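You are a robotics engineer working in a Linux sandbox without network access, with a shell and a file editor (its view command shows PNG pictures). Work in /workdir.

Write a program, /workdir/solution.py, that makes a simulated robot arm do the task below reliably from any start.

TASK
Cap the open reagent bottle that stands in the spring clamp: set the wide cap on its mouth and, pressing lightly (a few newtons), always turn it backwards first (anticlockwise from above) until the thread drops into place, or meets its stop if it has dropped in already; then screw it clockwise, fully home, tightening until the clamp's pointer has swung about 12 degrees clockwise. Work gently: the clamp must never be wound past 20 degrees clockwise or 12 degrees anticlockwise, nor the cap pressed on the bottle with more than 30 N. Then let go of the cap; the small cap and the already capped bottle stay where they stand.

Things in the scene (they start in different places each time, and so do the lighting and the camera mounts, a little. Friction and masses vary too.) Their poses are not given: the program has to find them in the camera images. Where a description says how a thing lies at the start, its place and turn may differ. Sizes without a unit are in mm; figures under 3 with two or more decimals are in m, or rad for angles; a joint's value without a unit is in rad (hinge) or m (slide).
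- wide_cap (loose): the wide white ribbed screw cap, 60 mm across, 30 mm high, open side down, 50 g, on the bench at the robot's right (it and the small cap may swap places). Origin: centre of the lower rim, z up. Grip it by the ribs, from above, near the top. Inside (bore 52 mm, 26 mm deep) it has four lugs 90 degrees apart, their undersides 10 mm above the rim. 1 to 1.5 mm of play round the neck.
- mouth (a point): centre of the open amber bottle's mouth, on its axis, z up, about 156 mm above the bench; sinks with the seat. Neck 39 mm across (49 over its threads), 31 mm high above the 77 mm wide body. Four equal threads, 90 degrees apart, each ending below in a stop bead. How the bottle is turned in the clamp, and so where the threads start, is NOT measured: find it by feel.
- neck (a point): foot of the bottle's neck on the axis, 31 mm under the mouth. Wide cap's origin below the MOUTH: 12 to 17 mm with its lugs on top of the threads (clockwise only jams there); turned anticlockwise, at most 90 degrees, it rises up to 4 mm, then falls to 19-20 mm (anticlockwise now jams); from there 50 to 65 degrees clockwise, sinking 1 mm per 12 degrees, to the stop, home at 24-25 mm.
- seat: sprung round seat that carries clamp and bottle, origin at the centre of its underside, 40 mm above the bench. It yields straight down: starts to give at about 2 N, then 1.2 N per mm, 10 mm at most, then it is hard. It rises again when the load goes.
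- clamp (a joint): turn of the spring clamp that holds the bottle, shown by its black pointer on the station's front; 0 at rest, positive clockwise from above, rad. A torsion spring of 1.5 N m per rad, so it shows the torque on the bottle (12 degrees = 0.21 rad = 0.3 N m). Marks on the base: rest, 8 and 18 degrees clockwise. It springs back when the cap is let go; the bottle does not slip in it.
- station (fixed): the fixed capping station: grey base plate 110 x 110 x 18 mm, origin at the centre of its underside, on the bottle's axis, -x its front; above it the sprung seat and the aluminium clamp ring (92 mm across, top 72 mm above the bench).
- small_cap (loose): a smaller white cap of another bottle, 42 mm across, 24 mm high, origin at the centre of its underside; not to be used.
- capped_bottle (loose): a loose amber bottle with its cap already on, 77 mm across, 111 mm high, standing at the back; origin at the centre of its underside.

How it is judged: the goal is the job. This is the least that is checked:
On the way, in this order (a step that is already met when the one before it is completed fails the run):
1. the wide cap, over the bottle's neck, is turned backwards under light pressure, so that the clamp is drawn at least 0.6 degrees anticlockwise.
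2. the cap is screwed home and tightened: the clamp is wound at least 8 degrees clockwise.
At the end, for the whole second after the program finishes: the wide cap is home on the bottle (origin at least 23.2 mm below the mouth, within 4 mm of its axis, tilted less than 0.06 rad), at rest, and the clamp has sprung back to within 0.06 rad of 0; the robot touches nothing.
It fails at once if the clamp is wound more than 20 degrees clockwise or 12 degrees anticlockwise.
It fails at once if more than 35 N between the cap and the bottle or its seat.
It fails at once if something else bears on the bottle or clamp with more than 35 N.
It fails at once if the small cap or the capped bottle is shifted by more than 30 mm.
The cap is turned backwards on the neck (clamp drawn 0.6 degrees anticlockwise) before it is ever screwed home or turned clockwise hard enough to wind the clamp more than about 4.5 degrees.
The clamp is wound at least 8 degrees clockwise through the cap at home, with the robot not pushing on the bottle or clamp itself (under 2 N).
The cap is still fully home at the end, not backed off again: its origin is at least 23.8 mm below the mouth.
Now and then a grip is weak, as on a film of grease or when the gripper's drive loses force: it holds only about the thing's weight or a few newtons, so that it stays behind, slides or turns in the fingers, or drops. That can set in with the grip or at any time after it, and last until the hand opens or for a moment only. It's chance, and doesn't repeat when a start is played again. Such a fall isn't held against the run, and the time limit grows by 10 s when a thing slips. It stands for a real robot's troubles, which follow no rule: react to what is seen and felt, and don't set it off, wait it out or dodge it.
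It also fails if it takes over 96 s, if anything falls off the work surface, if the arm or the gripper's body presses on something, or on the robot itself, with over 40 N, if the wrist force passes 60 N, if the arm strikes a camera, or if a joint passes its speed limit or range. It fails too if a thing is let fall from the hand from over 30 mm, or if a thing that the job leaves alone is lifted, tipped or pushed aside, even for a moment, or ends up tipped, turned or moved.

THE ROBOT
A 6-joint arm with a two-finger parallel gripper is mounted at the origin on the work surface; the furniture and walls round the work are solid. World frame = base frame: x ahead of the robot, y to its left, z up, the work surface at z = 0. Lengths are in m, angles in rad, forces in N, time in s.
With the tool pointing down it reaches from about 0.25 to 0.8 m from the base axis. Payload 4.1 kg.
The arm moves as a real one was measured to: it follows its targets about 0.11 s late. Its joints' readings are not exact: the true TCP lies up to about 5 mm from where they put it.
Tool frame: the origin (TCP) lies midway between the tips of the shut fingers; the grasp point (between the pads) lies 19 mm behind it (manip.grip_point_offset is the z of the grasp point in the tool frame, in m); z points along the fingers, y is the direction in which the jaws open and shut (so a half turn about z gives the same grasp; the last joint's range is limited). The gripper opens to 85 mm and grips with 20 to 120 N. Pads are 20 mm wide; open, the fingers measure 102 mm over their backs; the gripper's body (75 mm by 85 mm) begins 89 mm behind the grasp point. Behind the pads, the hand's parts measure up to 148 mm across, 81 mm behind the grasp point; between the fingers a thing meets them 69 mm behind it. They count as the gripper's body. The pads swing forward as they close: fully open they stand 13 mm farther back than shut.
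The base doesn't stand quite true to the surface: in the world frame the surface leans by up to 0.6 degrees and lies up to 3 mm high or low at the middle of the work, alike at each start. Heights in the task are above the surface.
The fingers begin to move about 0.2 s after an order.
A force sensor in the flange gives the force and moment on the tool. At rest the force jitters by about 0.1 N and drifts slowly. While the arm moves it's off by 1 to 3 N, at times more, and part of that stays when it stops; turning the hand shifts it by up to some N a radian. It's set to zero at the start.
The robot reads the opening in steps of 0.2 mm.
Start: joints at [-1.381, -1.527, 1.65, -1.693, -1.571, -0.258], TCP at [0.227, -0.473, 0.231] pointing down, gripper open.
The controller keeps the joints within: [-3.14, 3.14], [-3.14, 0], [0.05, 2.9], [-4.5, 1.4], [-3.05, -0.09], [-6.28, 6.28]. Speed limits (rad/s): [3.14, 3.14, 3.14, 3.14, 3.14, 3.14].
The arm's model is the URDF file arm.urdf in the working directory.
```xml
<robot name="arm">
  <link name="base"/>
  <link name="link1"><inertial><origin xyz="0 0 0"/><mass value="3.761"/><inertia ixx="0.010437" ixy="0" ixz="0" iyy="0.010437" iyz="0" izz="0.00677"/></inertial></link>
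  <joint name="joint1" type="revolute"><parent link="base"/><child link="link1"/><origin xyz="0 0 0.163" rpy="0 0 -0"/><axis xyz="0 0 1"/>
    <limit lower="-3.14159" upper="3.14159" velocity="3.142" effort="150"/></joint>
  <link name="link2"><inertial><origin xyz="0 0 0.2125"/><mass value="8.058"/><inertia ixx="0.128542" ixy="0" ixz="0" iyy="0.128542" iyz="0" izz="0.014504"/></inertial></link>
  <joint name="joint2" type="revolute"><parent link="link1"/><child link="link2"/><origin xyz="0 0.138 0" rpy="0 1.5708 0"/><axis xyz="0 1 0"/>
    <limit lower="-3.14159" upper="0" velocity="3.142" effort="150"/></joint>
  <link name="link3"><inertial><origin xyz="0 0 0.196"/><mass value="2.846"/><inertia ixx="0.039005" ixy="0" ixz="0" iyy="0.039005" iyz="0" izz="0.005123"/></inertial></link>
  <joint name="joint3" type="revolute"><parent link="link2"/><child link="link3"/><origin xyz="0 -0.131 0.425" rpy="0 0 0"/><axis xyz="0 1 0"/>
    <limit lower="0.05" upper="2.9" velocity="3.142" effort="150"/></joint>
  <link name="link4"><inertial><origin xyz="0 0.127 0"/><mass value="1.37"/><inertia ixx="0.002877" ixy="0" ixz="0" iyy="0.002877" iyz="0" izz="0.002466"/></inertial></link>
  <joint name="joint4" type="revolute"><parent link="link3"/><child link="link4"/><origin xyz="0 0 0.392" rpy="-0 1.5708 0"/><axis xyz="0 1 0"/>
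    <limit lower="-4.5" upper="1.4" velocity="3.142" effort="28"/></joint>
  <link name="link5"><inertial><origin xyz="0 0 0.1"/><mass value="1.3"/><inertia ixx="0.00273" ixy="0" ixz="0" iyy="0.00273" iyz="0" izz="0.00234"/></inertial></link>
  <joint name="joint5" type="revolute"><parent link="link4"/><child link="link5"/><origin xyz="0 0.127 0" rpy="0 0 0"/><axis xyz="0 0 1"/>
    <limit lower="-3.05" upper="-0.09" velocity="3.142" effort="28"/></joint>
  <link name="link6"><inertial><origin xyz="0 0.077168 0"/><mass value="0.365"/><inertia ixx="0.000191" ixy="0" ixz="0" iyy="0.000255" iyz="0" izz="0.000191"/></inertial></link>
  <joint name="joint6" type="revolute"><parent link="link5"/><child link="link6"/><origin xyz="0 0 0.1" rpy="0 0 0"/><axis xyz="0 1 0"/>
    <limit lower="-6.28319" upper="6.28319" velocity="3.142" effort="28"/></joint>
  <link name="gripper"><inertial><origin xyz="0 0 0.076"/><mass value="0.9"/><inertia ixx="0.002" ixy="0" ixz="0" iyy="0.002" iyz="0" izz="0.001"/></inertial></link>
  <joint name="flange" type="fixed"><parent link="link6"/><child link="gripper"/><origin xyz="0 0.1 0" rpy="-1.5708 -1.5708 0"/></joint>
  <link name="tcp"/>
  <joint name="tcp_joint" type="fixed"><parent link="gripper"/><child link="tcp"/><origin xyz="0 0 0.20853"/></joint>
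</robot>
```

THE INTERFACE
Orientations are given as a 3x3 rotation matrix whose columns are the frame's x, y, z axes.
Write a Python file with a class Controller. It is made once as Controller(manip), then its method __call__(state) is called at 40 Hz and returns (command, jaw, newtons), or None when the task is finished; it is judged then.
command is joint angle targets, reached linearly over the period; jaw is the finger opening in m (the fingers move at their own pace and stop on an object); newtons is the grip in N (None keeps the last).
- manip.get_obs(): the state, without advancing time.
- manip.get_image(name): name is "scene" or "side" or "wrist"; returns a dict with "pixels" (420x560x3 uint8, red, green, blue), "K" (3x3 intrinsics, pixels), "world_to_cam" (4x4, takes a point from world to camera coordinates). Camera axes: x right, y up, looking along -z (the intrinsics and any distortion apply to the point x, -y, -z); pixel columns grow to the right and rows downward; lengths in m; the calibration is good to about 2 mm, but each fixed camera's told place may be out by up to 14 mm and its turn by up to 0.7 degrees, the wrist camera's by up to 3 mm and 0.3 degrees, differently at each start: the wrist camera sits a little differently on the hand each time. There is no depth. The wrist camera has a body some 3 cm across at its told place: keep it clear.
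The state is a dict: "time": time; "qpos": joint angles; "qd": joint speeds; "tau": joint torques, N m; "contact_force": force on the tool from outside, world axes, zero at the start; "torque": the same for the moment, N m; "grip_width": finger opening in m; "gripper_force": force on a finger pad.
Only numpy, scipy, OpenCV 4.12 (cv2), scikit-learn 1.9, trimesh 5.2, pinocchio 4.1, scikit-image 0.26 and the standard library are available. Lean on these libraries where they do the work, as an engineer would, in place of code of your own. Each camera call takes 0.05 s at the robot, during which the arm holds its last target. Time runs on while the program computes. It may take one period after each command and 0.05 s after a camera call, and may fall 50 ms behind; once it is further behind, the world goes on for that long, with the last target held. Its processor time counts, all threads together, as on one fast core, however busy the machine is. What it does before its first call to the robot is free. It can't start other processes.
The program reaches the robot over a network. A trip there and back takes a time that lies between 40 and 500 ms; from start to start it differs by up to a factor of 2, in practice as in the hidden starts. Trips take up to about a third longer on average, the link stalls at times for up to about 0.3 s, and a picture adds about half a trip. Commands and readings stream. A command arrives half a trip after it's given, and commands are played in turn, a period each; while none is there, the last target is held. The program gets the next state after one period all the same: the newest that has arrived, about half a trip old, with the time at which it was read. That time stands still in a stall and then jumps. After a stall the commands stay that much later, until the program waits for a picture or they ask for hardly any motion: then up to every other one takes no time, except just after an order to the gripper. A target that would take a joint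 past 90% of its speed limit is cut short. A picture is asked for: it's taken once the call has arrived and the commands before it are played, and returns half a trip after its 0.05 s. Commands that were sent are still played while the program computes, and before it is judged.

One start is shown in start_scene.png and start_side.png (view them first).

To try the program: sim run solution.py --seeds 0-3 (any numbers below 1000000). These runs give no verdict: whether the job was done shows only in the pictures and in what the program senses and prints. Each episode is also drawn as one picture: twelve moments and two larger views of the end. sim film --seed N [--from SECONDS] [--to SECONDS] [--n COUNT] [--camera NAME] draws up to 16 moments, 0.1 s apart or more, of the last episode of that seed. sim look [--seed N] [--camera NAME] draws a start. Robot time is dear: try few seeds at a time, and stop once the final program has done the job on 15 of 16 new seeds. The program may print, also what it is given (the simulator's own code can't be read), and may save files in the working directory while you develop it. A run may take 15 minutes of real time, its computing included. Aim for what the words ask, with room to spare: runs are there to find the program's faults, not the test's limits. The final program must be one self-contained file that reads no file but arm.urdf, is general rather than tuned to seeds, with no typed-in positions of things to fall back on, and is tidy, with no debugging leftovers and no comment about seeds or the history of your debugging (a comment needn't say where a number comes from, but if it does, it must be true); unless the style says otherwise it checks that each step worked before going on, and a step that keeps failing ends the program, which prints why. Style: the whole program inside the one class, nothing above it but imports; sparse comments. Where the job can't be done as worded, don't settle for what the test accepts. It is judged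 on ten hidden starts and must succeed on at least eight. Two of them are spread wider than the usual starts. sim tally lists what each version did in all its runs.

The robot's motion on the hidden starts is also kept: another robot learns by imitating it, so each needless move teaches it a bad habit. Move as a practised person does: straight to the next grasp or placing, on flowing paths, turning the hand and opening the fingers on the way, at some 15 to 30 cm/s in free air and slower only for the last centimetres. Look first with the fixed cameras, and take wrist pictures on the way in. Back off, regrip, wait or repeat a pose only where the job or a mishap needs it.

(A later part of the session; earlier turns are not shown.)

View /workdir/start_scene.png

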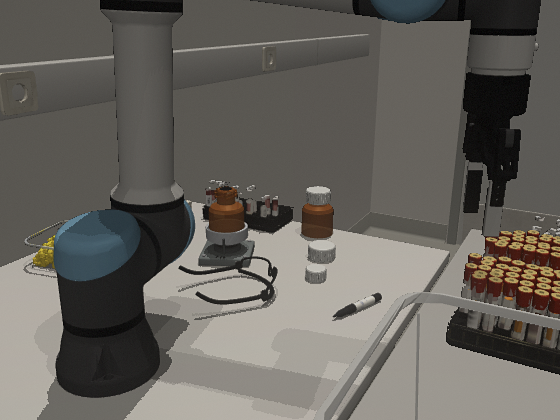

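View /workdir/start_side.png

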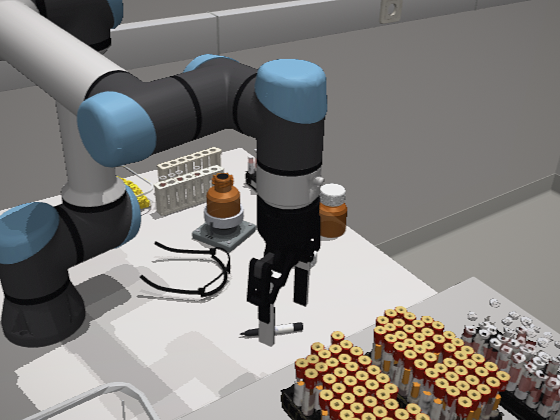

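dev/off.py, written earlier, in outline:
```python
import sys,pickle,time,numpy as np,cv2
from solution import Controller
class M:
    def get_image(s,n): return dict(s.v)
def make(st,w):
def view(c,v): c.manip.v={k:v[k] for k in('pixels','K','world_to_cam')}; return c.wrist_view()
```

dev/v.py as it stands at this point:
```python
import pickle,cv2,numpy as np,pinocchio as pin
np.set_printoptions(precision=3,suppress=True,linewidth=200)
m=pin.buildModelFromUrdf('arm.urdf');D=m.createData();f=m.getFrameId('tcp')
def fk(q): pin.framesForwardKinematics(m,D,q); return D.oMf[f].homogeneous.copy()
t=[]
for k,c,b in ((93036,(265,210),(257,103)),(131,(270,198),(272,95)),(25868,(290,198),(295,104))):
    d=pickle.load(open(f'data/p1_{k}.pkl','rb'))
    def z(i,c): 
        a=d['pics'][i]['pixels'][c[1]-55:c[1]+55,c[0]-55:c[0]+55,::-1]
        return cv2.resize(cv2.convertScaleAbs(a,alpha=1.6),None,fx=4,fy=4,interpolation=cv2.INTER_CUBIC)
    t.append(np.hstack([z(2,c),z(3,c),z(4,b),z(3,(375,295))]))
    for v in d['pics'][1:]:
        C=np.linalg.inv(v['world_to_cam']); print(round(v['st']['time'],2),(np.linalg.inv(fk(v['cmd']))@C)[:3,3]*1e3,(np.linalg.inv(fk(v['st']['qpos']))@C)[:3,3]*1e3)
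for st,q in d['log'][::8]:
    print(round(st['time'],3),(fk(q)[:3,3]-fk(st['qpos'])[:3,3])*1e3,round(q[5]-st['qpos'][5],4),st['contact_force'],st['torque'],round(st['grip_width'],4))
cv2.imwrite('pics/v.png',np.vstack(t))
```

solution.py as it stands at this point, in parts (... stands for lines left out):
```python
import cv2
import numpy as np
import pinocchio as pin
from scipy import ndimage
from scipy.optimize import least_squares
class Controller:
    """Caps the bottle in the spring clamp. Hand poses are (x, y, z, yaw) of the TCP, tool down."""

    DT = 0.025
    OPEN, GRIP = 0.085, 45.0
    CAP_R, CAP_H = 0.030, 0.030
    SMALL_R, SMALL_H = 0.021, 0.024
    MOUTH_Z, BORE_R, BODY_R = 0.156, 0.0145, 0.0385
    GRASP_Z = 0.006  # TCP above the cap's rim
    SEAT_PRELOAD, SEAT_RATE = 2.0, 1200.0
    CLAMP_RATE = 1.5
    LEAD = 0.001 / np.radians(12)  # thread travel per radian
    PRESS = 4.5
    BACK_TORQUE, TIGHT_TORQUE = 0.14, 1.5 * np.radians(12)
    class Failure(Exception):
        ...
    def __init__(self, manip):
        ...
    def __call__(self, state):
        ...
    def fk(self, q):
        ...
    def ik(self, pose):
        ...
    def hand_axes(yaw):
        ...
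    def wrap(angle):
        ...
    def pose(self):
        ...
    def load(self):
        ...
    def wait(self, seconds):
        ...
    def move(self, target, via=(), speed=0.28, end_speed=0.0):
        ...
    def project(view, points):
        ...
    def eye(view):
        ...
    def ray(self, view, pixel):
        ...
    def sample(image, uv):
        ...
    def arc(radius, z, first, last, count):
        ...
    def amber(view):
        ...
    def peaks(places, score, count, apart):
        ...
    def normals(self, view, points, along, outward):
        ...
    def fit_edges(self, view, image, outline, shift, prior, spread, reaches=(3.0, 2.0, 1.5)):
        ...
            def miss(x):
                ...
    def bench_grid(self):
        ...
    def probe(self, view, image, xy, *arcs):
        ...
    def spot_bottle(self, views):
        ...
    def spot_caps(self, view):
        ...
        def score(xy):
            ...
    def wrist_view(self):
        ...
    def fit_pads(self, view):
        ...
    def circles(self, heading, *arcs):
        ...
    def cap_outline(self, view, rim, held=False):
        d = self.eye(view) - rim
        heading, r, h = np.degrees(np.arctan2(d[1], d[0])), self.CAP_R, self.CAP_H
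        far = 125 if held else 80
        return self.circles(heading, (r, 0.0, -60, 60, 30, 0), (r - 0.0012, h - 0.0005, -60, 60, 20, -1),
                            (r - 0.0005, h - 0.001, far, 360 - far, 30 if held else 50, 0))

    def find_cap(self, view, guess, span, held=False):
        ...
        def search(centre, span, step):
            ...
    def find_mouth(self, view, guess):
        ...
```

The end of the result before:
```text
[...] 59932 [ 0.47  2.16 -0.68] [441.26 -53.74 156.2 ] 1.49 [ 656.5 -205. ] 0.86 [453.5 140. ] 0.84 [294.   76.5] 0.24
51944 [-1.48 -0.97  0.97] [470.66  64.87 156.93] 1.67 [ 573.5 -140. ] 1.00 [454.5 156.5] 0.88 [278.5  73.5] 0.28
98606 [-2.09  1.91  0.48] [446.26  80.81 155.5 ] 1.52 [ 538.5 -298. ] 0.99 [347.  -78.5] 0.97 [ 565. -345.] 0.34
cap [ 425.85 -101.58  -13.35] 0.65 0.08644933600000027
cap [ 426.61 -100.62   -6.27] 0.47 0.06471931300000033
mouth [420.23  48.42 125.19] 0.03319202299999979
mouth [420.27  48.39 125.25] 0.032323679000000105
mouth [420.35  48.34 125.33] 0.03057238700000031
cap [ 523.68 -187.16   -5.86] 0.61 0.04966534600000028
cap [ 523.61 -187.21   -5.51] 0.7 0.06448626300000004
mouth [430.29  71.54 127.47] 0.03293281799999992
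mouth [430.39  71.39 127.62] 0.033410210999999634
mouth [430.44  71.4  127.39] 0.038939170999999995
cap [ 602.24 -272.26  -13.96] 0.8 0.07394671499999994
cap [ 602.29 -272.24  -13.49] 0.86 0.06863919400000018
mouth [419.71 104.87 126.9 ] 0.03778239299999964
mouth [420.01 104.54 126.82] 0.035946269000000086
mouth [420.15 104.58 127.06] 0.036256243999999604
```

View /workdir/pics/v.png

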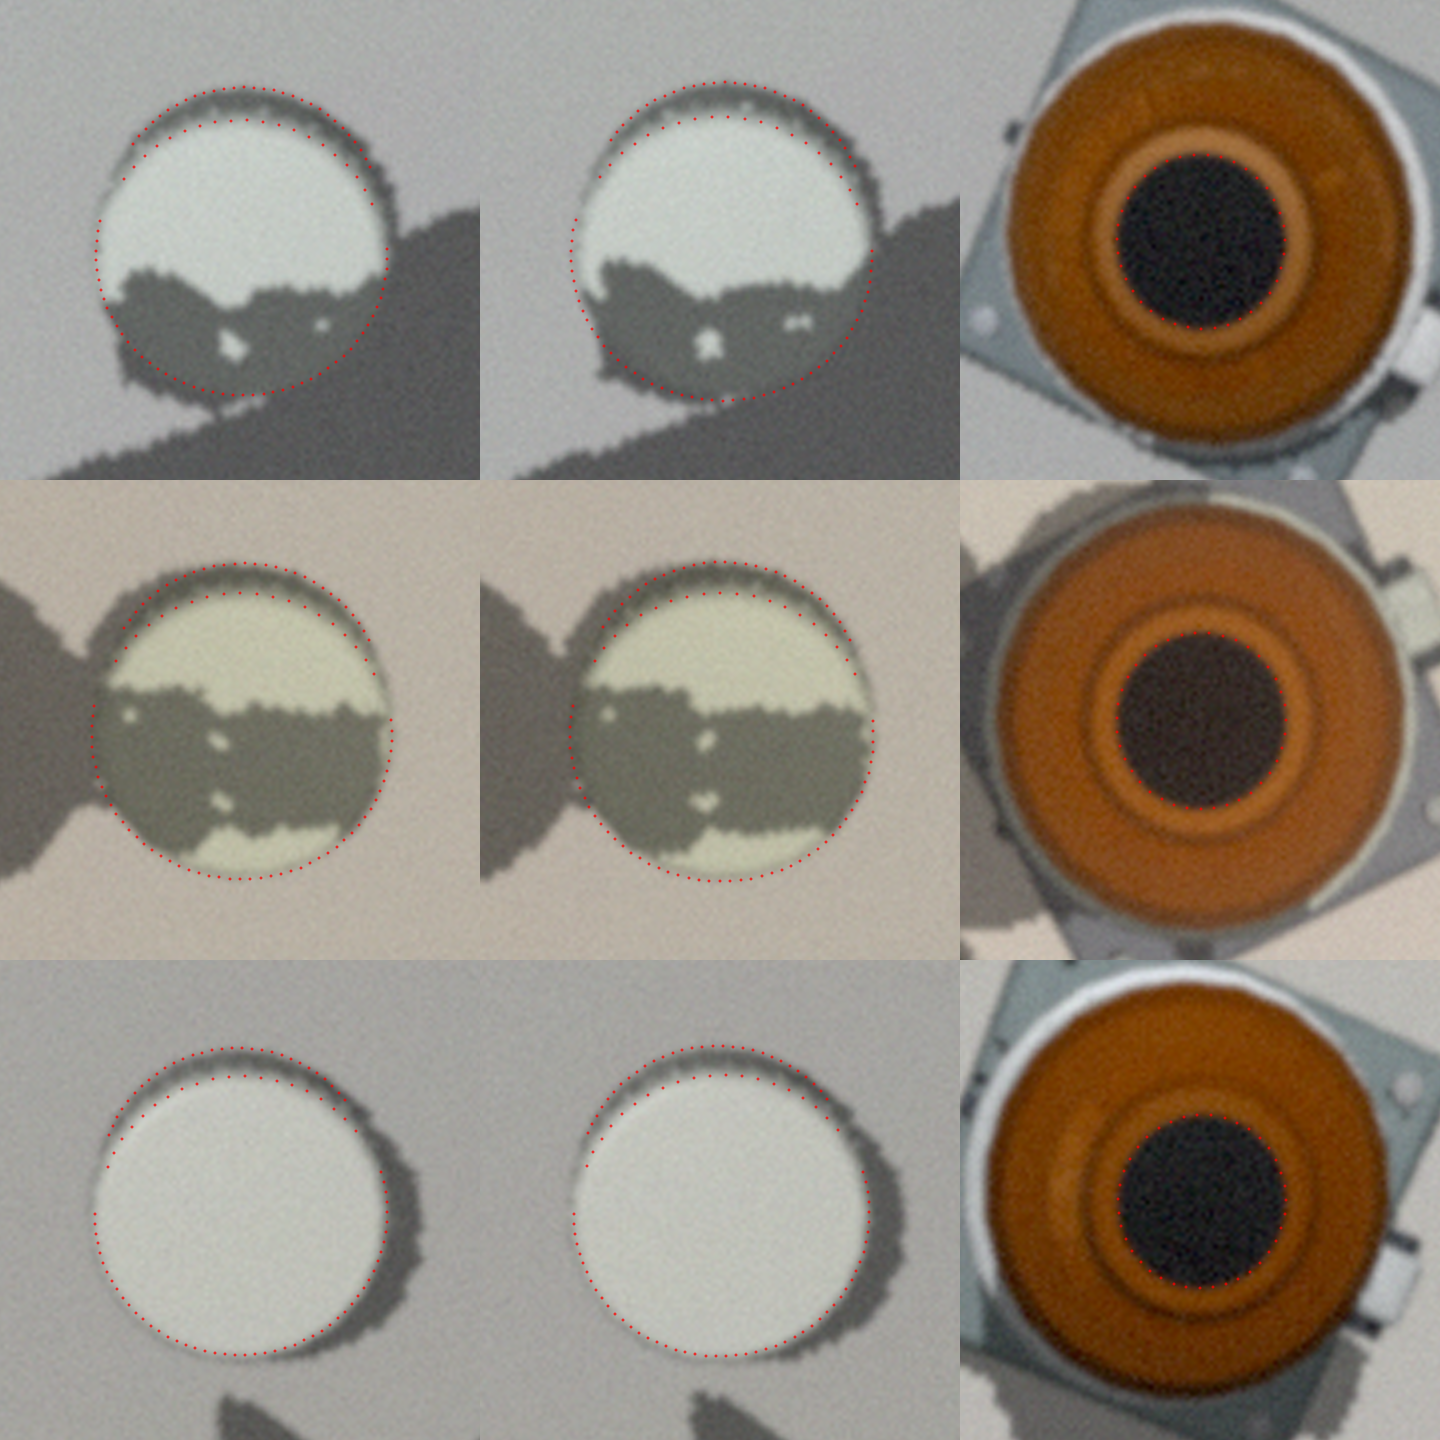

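```bash
cd /workdir; python - <<'E'
s=open('solution.py').read()
s=s.replace("0.156, 0.0145, 0.0385","0.156, 0.013, 0.0385")
s=s.replace("(r - 0.0012, h - 0.0005, -60, 60, 20, -1)","(r - 0.002, h - 0.0005, -60, 60, 20, -1)").replace("(r - 0.0005, h - 0.001, far","(r - 0.0012, h - 0.001, far")
s+='''
    # The job

    def job(self):
        self.q = np.array(self.state["qpos"], float)
        hand = self.fk(self.q)
        self.goal = np.r_[hand[:3, 3], np.arctan2(hand[1, 0], hand[0, 0])]
        scene, side = self.manip.get_image("scene"), self.manip.get_image("side")
        self.wrist_view()
        self.mouth = self.spot_bottle([scene, side])
        xy = self.spot_caps(scene)[0][1]
        d = self.mouth[:2] - xy
        yaw = np.arctan2(d[1], d[0])
        yield from self.move([*xy, 0.125, yaw], via=[[*xy, self.goal[2]]])
        view = self.wrist_view()
        rim, share = self.find_cap(view, np.r_[xy, 0], (0.06, 0.06, 0))
        print("cap", rim, share)
        rim[2] = 0
        yield from self.move([*rim[:2], self.GRASP_Z, yaw], via=[[*rim[:2], 0.08]])
        self.jaw = 0.045
        yield from self.wait(0.8)
        print(self.state["grip_width"], self.state["gripper_force"])
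        look = self.mouth + [0, 0, 0.04] - 0.085 * np.array([np.cos(yaw), np.sin(yaw), 0])
        yield from self.move([*look, yaw], via=[[*rim[:2], look[2]]])
        view = self.wrist_view()
        self.mouth = self.find_mouth(view, self.mouth)
        hand = view["hand"]
        rim, share = self.find_cap(view, hand[:3, 3] - [0, 0, self.GRASP_Z], (0.005, 0.005, 0), True)
        self.held = hand[:3, :3].T @ (rim - hand[:3, 3])
        print("mouth", self.mouth, "held", self.held, share)
        over = self.mouth - self.hand_axes(yaw) @ self.held
        yield from self.move([*over + [0, 0, 0.003], yaw], via=[[*over[:2], self.goal[2]]])
        yield from self.wait(0.25)
        self.bias = self.wrench.copy()
        self.axis = self.mouth[:2].copy()
        t = self.state["time"]
        while self.load()[2] < 3.5 and self.depth() < 0.026:
            self.comply()
            yield
        print("touch", self.depth())
        if self.depth() < 0.009:
            return
        y0 = self.goal[3]
        while -self.load()[5] < self.BACK_TORQUE and self.goal[3] - y0 < 2:
            self.comply(0.2)
            yield
        print("back", self.depth(), np.degrees(self.pose()[3] - y0))
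        y0 = self.pose()[3]
        while self.load()[5] < self.TIGHT_TORQUE - 0.02 and y0 - self.goal[3] < 2:
            self.comply(-self.TIGHT_TORQUE - 0.02)
            yield
        print("home", self.depth(), np.degrees(self.pose()[3] - y0))
        yield from self.wait(0.2)
        self.jaw = self.OPEN
        yield from self.wait(0.5)
        yield from self.move(self.goal + [0, 0, 0.06, 0])
        self.wrist_view()

    def depth(self):
        """How far the cap's rim is below the mouth, allowing for the seat's yield."""
        sunk = np.clip((self.load()[2] - self.SEAT_PRELOAD) / self.SEAT_RATE, 0, 0.01)
        return self.mouth[2] - sunk - (self.pose()[2] - self.held[2])

    def comply(self, torque=0.0):
        """One period of pressing lightly, giving way sideways and turning (anticlockwise if torque > 0).

        The target never leads the last reading by more than the springs need to reach the wanted
        force and torque, so that neither can be overrun however late the readings are.
        """
        now, load, goal = self.pose(), self.load(), self.goal.copy()
        height = now[2] + (load[2] - self.PRESS) / self.SEAT_RATE
        goal[2] += np.clip(0.35 * (height - goal[2]), -0.025 * self.DT, 0.025 * self.DT)
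        if torque:
            yaw = now[3] + (torque + load[5]) / self.CLAMP_RATE
            goal[3] += np.clip(0.35 * (yaw - goal[3]), -0.7 * self.DT, 0.7 * self.DT)
        side = np.linalg.norm(load[:2])
        if side > 3.0:
            self.axis += load[:2] / side * min(0.0003 * (side - 3.0), 0.003) * self.DT
        goal[:2] = self.axis - (self.hand_axes(goal[3]) @ self.held)[:2]
        self.goal = goal
'''
open('solution.py','w').write(s)
E
cat > dev/logged.py <<'E'
import pickle, zlib, sys, numpy as np
np.set_printoptions(precision=4,suppress=True,linewidth=200)
_ns={}; exec(open('/workdir/solution.py').read(),_ns); Base=_ns['Controller']
class Tap:
    def __init__(s,m,c): s.m=m; s.c=c; s.grip_point_offset=m.grip_point_offset
    def get_obs(s): return s.m.get_obs()
    def get_image(s,n):
        v=s.m.get_image(n); s.c.pics.append(dict(v,name=n,st=s.c.state)); return v
class Controller(Base):
    def __init__(s,m):
        s.pics=[]; s.log=[]; Base.__init__(s,Tap(m,s))
    def __call__(s,st):
        r=Base.__call__(s,st)
        g=s.steps; names=[]
        while g is not None and getattr(g,'gi_frame',None): names.append(g.gi_code.co_name); g=g.gi_yieldfrom
        s.log.append(dict(st=st,goal=s.goal.copy(),pose=s.pose(),load=s.load(),jaw=s.jaw,ph='/'.join(names[1:]),
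            depth=s.depth() if getattr(s,'held',None) is not None else np.nan,axis=np.array(getattr(s,'axis',[np.nan]*2))))
        if r is None or len(s.log)==3600:
            v=s.pics[0]; k=zlib.crc32(v['K'].tobytes()+v['world_to_cam'].tobytes())%100000
            pickle.dump(dict(log=s.log,pics=s.pics),open(f'/workdir/data/run_{k}.pkl','wb')); print('id',k)
        return r
E
cat > dev/plot.py <<'E'
import sys,pickle,numpy as np,cv2
cols=[]
for k in sys.argv[1:]:
    L=pickle.load(open(f'data/run_{k}.pkl','rb'))['log']
    L=[l for l in L if l['depth']>-.008] or L
    t=np.array([l['st']['time'] for l in L]);A=lambda f:np.array([f(l) for l in L])
    P=A(lambda l:l['pose']);F=A(lambda l:l['load']);ax=A(lambda l:l['axis']);ok=np.isfinite(ax[:,0])
    rows=[('depth mm',[A(lambda l:l['depth'])*1e3],-2,30,4),('yaw deg',[np.degrees(P[:,3]-P[0,3])],-90,120,30),('F xyz',F[:,:3].T,-10,12,2),('T xy',F[:,3:5].T,-.8,.8,.2),('Tz',[F[:,5]],-.25,.4,.05),('axis mm',(ax-(ax[ok][0] if ok.any() else 0)).T*1e3,-3,3,1),('width/force',[A(lambda l:l['st']['grip_width'])*1e3,A(lambda l:l['st']['gripper_force'])],0,90,15)]
    W,H=620,175;ims=[]
    for n,ys,lo,hi,st in rows:
        im=np.full((H,W,3),255,np.uint8);X=lambda t_:(t_-t[0])/(t[-1]-t[0])*(W-40)+38;Y=lambda y:H-3-(np.clip(np.nan_to_num(y),lo,hi)-lo)/(hi-lo)*(H-6)
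        for g in np.arange(np.ceil(lo/st)*st,hi,st): cv2.line(im,(38,int(Y(g))),(W,int(Y(g))),(225,)*3);cv2.putText(im,f'{g:.3g}' if abs(g)>1e-9 else '0',(0,int(Y(g))+3),0,.35,(0,0,0))
        for g in np.arange(np.ceil(t[0]),t[-1]): cv2.line(im,(int(X(g)),0),(int(X(g)),H),(225,)*3);cv2.putText(im,f'{g:.0f}',(int(X(g)),H-3),0,.33,(0,0,0))
        for y,c in zip(ys,[(0,0,220),(0,160,0),(220,0,0)]): cv2.polylines(im,[np.c_[X(t),Y(y)].astype(np.int32)],False,c,1,cv2.LINE_AA)
        cv2.putText(im,f'{k} {n}',(45,12),0,.45,(0,0,0));cv2.line(im,(0,H-1),(W,H-1),(0,0,0));ims.append(im)
    cols.append(np.vstack(ims))
cv2.imwrite('pics/plot.png',np.hstack(cols))
E
sim run dev/logged.py --seeds 0-2; python dev/plot.py 93036 131 25868
```

View /workdir/pics/plot.png

```text
seed 0: ran (18.37 s, 0.12 s of it while the program computed)
  peaks (forces smoothed over 0.04 s; joint_speed as a share of its limit): {'wrist_N': 21.52, 'joint_speed': 0.41}
  printed:
    cap [ 0.4279 -0.1029 -0.0137] 0.66
    0.056549999999999996 44.00826778728515
    mouth [0.4217 0.0484 0.1533] held [ 0.0008 -0.0002  0.0141] 0.7
    touch 0.01842302600843443
    back 0.025100477780044983 87.03010142543184
    home 0.030025632506080924 -80.49615099180467
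    id 93036
seed 1: stopped at 6.16 s: the program stopped with an error, or used up its computing time (6.16 s, 0.12 s of it while the program computed)
  peaks (forces smoothed over 0.04 s; joint_speed as a share of its limit): {'wrist_N': 15.14, 'joint_speed': 0.43}
  printed:
    Traceback (most recent call last):
      File "/workdir/dev/logged.py", line 13, in __call__
        r=Base.__call__(s,st)
      File "<string>", line 40, in __call__
      File "<string>", line 359, in job
    TypeError: unsupported operand type(s) for -: 'NoneType' and 'float'
    cap [ 0.5256 -0.1894 -0.0134] 0.72
    0.055965 46.138450645376
    mouth None held [ 0.0002 -0.0001  0.0162] 0.7875
seed 2: ran (20.5 s, 0.2 s of it while the program computed)
  peaks (forces smoothed over 0.04 s; joint_speed as a share of its limit): {'wrist_N': 12.95, 'joint_speed': 0.46}
  printed:
    cap [ 0.6047 -0.2723 -0.01  ] 0.77
    0.057135 47.53657976165414
    mouth [0.4189 0.1064 0.1549] held [0.0002 0.0003 0.0135] 0.6375
    touch 0.010658456285493723
    back 0.027353304700782927 101.98709624778402
    home 0.03287957682932735 -85.6886047220148
    id 25868
seed 0 drawn, picture: /workdir/pics/film_19_0.png
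seed 1 drawn, picture: /workdir/pics/film_19_1.png
seed 2 drawn, picture: /workdir/pics/film_19_2.png
3 run
Traceback (most recent call last):
  File "/workdir/dev/plot.py", line 4, in <module>
    L=pickle.load(open(f'data/run_{k}.pkl','rb'))['log']
                  ~~~~^^^^^^^^^^^^^^^^^^^^^^^^^^
FileNotFoundError: [Errno 2] No such file or directory: 'data/run_131.pkl'
```

```text
The path /workdir/pics/plot.png does not exist. Please provide a valid path.
```

```bash
cd /workdir; python dev/plot.py 93036 25868; cat > dev/v.py <<'E'
from off import *
T=[]
for k in (93036,25868):
    d=pickle.load(open(f'data/run_{k}.pkl','rb'))
    T.append(np.hstack([cv2.convertScaleAbs(p['pixels'][...,::-1],alpha=1.4) for p in d['pics'][3:6]]))
    for l in d['log'][::3]:
        if 3.2<l['st']['time']<5.6: print(round(l['st']['time'],2),l['ph'],l['pose'][:3]*1e3,l['st']['contact_force'],l['st']['torque'],round(l['st']['grip_width']*1e3,1),round(l['st']['gripper_force'],1))
cv2.imwrite('pics/v.png',np.vstack(T))
E
python dev/v.py
```

View /workdir/pics/plot.png

View /workdir/pics/v.png

View /workdir/pics/film_19_0.png

```text
3.23 move [ 432.24 -105.66  109.89] [ -4.54 -14.03   0.11] [-0.46  0.17  0.11] 85.0 0.0
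3.29 move [ 431.33 -105.07  100.02] [ -5.14 -13.62  -0.04] [-0.46  0.18  0.13] 85.0 0.0
3.38 move [ 430.11 -104.3    83.31] [ -4.98 -13.36  -0.16] [-0.46  0.17  0.14] 85.0 0.0
3.45 move [ 429.46 -103.87   70.93] [ -5.48 -13.29   1.19] [-0.45  0.2   0.14] 85.0 0.0
3.52 move [ 428.89 -103.5    56.94] [ -4.41 -13.2   -0.57] [-0.44  0.19  0.14] 85.0 0.0
3.61 move [ 428.46 -103.24   41.4 ] [ -5.39 -13.44  -1.59] [-0.47  0.17  0.14] 85.0 0.0
3.67 move [ 428.22 -103.07   29.06] [ -5.84 -13.26  -0.32] [-0.45  0.19  0.15] 85.0 0.0
3.76 wait [ 427.83 -102.86   15.82] [ -4.71 -13.67  -0.45] [-0.46  0.18  0.14] 85.0 0.0
3.83 wait [ 427.57 -102.72    8.96] [ -5.06 -13.84  -0.59] [-0.46  0.2   0.14] 85.0 0.0
3.9 wait [ 427.68 -102.78    6.83] [ -5.02 -13.83  -0.65] [-0.48  0.19  0.11] 85.0 0.0
3.98 wait [ 427.77 -102.82    6.11] [ -5.4  -13.25   0.22] [-0.46  0.2   0.13] 85.0 0.0
4.06 wait [ 427.84 -102.85    6.01] [ -5.38 -12.91   0.12] [-0.47  0.19  0.12] 81.5 0.0
4.13 wait [ 427.85 -102.85    5.98] [ -5.21 -13.39   0.36] [-0.46  0.18  0.13] 70.4 0.0
4.21 wait [ 427.89 -102.89    6.02] [ -9.1  -11.11  19.56] [0.11 1.33 0.19] 59.3 12.4
4.28 wait [ 428.56 -103.3     6.83] [ -7.48 -12.12  18.47] [0.05 1.36 0.14] 56.5 44.0
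4.36 wait [ 428.54 -103.29    6.84] [ -7.25 -12.07  17.78] [0.01 1.28 0.16] 56.5 44.0
4.43 wait [ 428.54 -103.28    6.83] [ -7.44 -12.04  17.87] [0.   1.28 0.14] 56.5 44.0
4.51 wait [ 428.54 -103.28    6.83] [ -7.33 -12.43  17.68] [-0.    1.26  0.13] 56.5 44.0
4.58 move [ 428.54 -103.3     6.84] [ -7.16 -12.13  17.77] [-0.    1.27  0.14] 56.5 44.0
4.66 move [ 428.53 -103.29    6.83] [ -7.32 -12.26  17.98] [-0.01  1.26  0.14] 56.5 44.0
4.73 move [ 428.47 -103.25    7.01] [ -4.06 -14.41   7.75] [-0.58  0.17  0.14] 56.4 46.0
4.8 move [ 427.84 -102.84    8.27] [ -5.36 -13.4   -2.42] [-0.45  0.21  0.11] 56.2 47.8
4.88 move [ 427.54 -102.64   15.33] [ -4.83 -13.68  -1.95] [-0.47  0.18  0.14] 56.2 47.8
4.96 move [ 427.61 -102.49   27.71] [ -5.4  -13.6   -1.84] [-0.47  0.19  0.13] 56.2 47.8
5.03 move [ 427.83 -102.16   44.07] [ -4.27 -13.92  -1.4 ] [-0.48  0.15  0.13] 56.2 47.8
5.11 move [ 427.97 -101.4    61.88] [ -6.2  -13.89  -1.83] [-0.49  0.17  0.12] 56.2 47.8
5.18 move [ 427.98 -100.14   80.01] [ -5.45 -15.13  -1.64] [-0.51  0.19  0.14] 56.2 47.8
5.26 move [427.93 -98.3   98.16] [ -4.72 -14.59  -0.29] [-0.49  0.17  0.12] 56.2 47.8
5.33 move [427.81 -95.72 116.21] [ -5.33 -13.78  -1.17] [-0.48  0.18  0.14] 56.2 47.8
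5.4 move [427.67 -92.65 132.13] [ -5.87 -13.4   -2.42] [-0.49  0.16  0.13] 56.2 47.8
5.48 move [427.42 -87.32 151.65] [ -5.2  -14.74  -1.09] [-0.55  0.16  0.13] 56.2 47.8
5.55 move [427.16 -81.28 166.61] [ -5.05 -13.41   1.01] [-0.54  0.18  0.13] 56.2 47.8
3.22 move [ 591.44 -261.97  125.06] [-3.05  0.96  0.52] [-0.   -0.03  0.04] 85.0 0.0
3.29 move [ 591.5  -261.98  125.  ] [-2.74  1.26  0.61] [-0.   -0.02  0.04] 85.0 0.0
3.35 move [ 591.56 -262.04  124.86] [-2.51  1.    1.11] [ 0.02 -0.01  0.04] 85.0 0.0
3.43 move [ 592.39 -262.68  122.7 ] [-3.53  1.68  1.31] [0.02 0.   0.03] 85.0 0.0
3.52 move [ 594.48 -264.31  114.85] [-2.36  2.2   1.76] [-0.01  0.    0.04] 85.0 0.0
3.58 move [ 596.65 -265.99  104.86] [-2.68  0.94  1.66] [-0.02 -0.05  0.03] 85.0 0.0
3.66 move [ 598.87 -267.75   91.84] [-3.62  0.82 -0.38] [-0.04 -0.03  0.02] 85.0 0.0
3.73 move [ 600.74 -269.22   78.31] [-3.46  0.94  0.39] [-0.02 -0.05  0.04] 85.0 0.0
3.81 move [ 602.17 -270.34   64.77] [-3.67  2.42  0.15] [-0.03 -0.03  0.04] 85.0 0.0
3.88 move [ 603.26 -271.18   51.97] [-3.29  1.99  1.05] [-0.02 -0.04  0.02] 85.0 0.0
3.97 move [ 604.11 -271.86   37.1 ] [-2.42  1.45  0.03] [-0.02 -0.02  0.02] 85.0 0.0
4.02 move [ 604.43 -272.09   28.13] [-3.11  1.16 -1.25] [-0.02 -0.03  0.02] 85.0 0.0
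4.1 wait [ 604.48 -272.16   15.22] [-2.65  0.71 -1.26] [-0.02 -0.04  0.04] 85.0 0.0
4.19 wait [ 604.48 -272.17    7.93] [-3.47  1.84  0.05] [-0.01 -0.04  0.05] 85.0 0.0
4.24 wait [ 604.51 -272.2     6.59] [-3.22  1.6   0.  ] [-0.03 -0.04  0.04] 85.0 0.0
4.34 wait [ 604.67 -272.3     6.02] [-2.16  1.55  0.37] [-0.03 -0.02  0.04] 85.0 0.0
4.39 wait [ 604.71 -272.32    5.99] [-2.29  1.36  0.51] [-0.02 -0.02  0.03] 82.5 0.0
4.47 wait [ 604.73 -272.34    6.  ] [-2.24  1.75  0.5 ] [-0.03 -0.03  0.02] 70.4 0.0
4.55 wait [ 604.77 -272.35    6.04] [-7.03  5.76 24.64] [1.18 1.57 0.01] 59.3 19.6
4.62 wait [ 605.25 -272.69    6.93] [-3.    2.56  9.53] [0.1  0.25 0.03] 57.1 47.5
4.71 wait [ 605.25 -272.69    6.94] [-3.32  2.55  9.74] [0.12 0.25 0.03] 57.1 47.5
4.73 wait [ 605.25 -272.7     6.95] [-3.03  2.67  9.92] [0.1  0.23 0.04] 57.1 47.5
4.73 wait [ 605.25 -272.7     6.95] [-3.03  2.67  9.92] [0.1  0.23 0.04] 57.1 47.5
4.93 move [ 605.24 -272.7     6.94] [-2.89  2.35  9.74] [0.12 0.24 0.05] 57.1 47.5
5.01 move [ 605.25 -272.68    6.93] [-2.98  2.3   9.64] [0.1  0.25 0.04] 57.1 47.5
5.08 move [ 605.24 -272.69    6.95] [-2.79  2.2   8.88] [0.06 0.17 0.04] 57.1 47.5
5.16 move [ 605.11 -272.6     7.11] [-2.47  1.45  2.39] [-0.13 -0.13  0.04] 56.9 47.3
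5.23 move [ 604.62 -272.25    8.28] [-3.23  1.57 -1.25] [-0.01 -0.    0.03] 56.9 47.9
5.31 move [ 604.47 -271.99   12.69] [-3.09  1.86 -2.4 ] [-0.02 -0.02  0.03] 56.9 47.9
5.37 move [ 604.27 -271.69   18.74] [-3.31  2.22 -2.33] [-0.06 -0.03  0.04] 56.9 47.9
5.46 move [ 603.56 -270.15   33.2 ] [-3.05  0.39 -2.15] [-0.06 -0.04  0.04] 56.9 47.9
5.53 move [ 602.43 -267.56   47.15] [-4.36  0.96 -1.87] [-0.1  -0.03  0.04] 56.9 47.9
```

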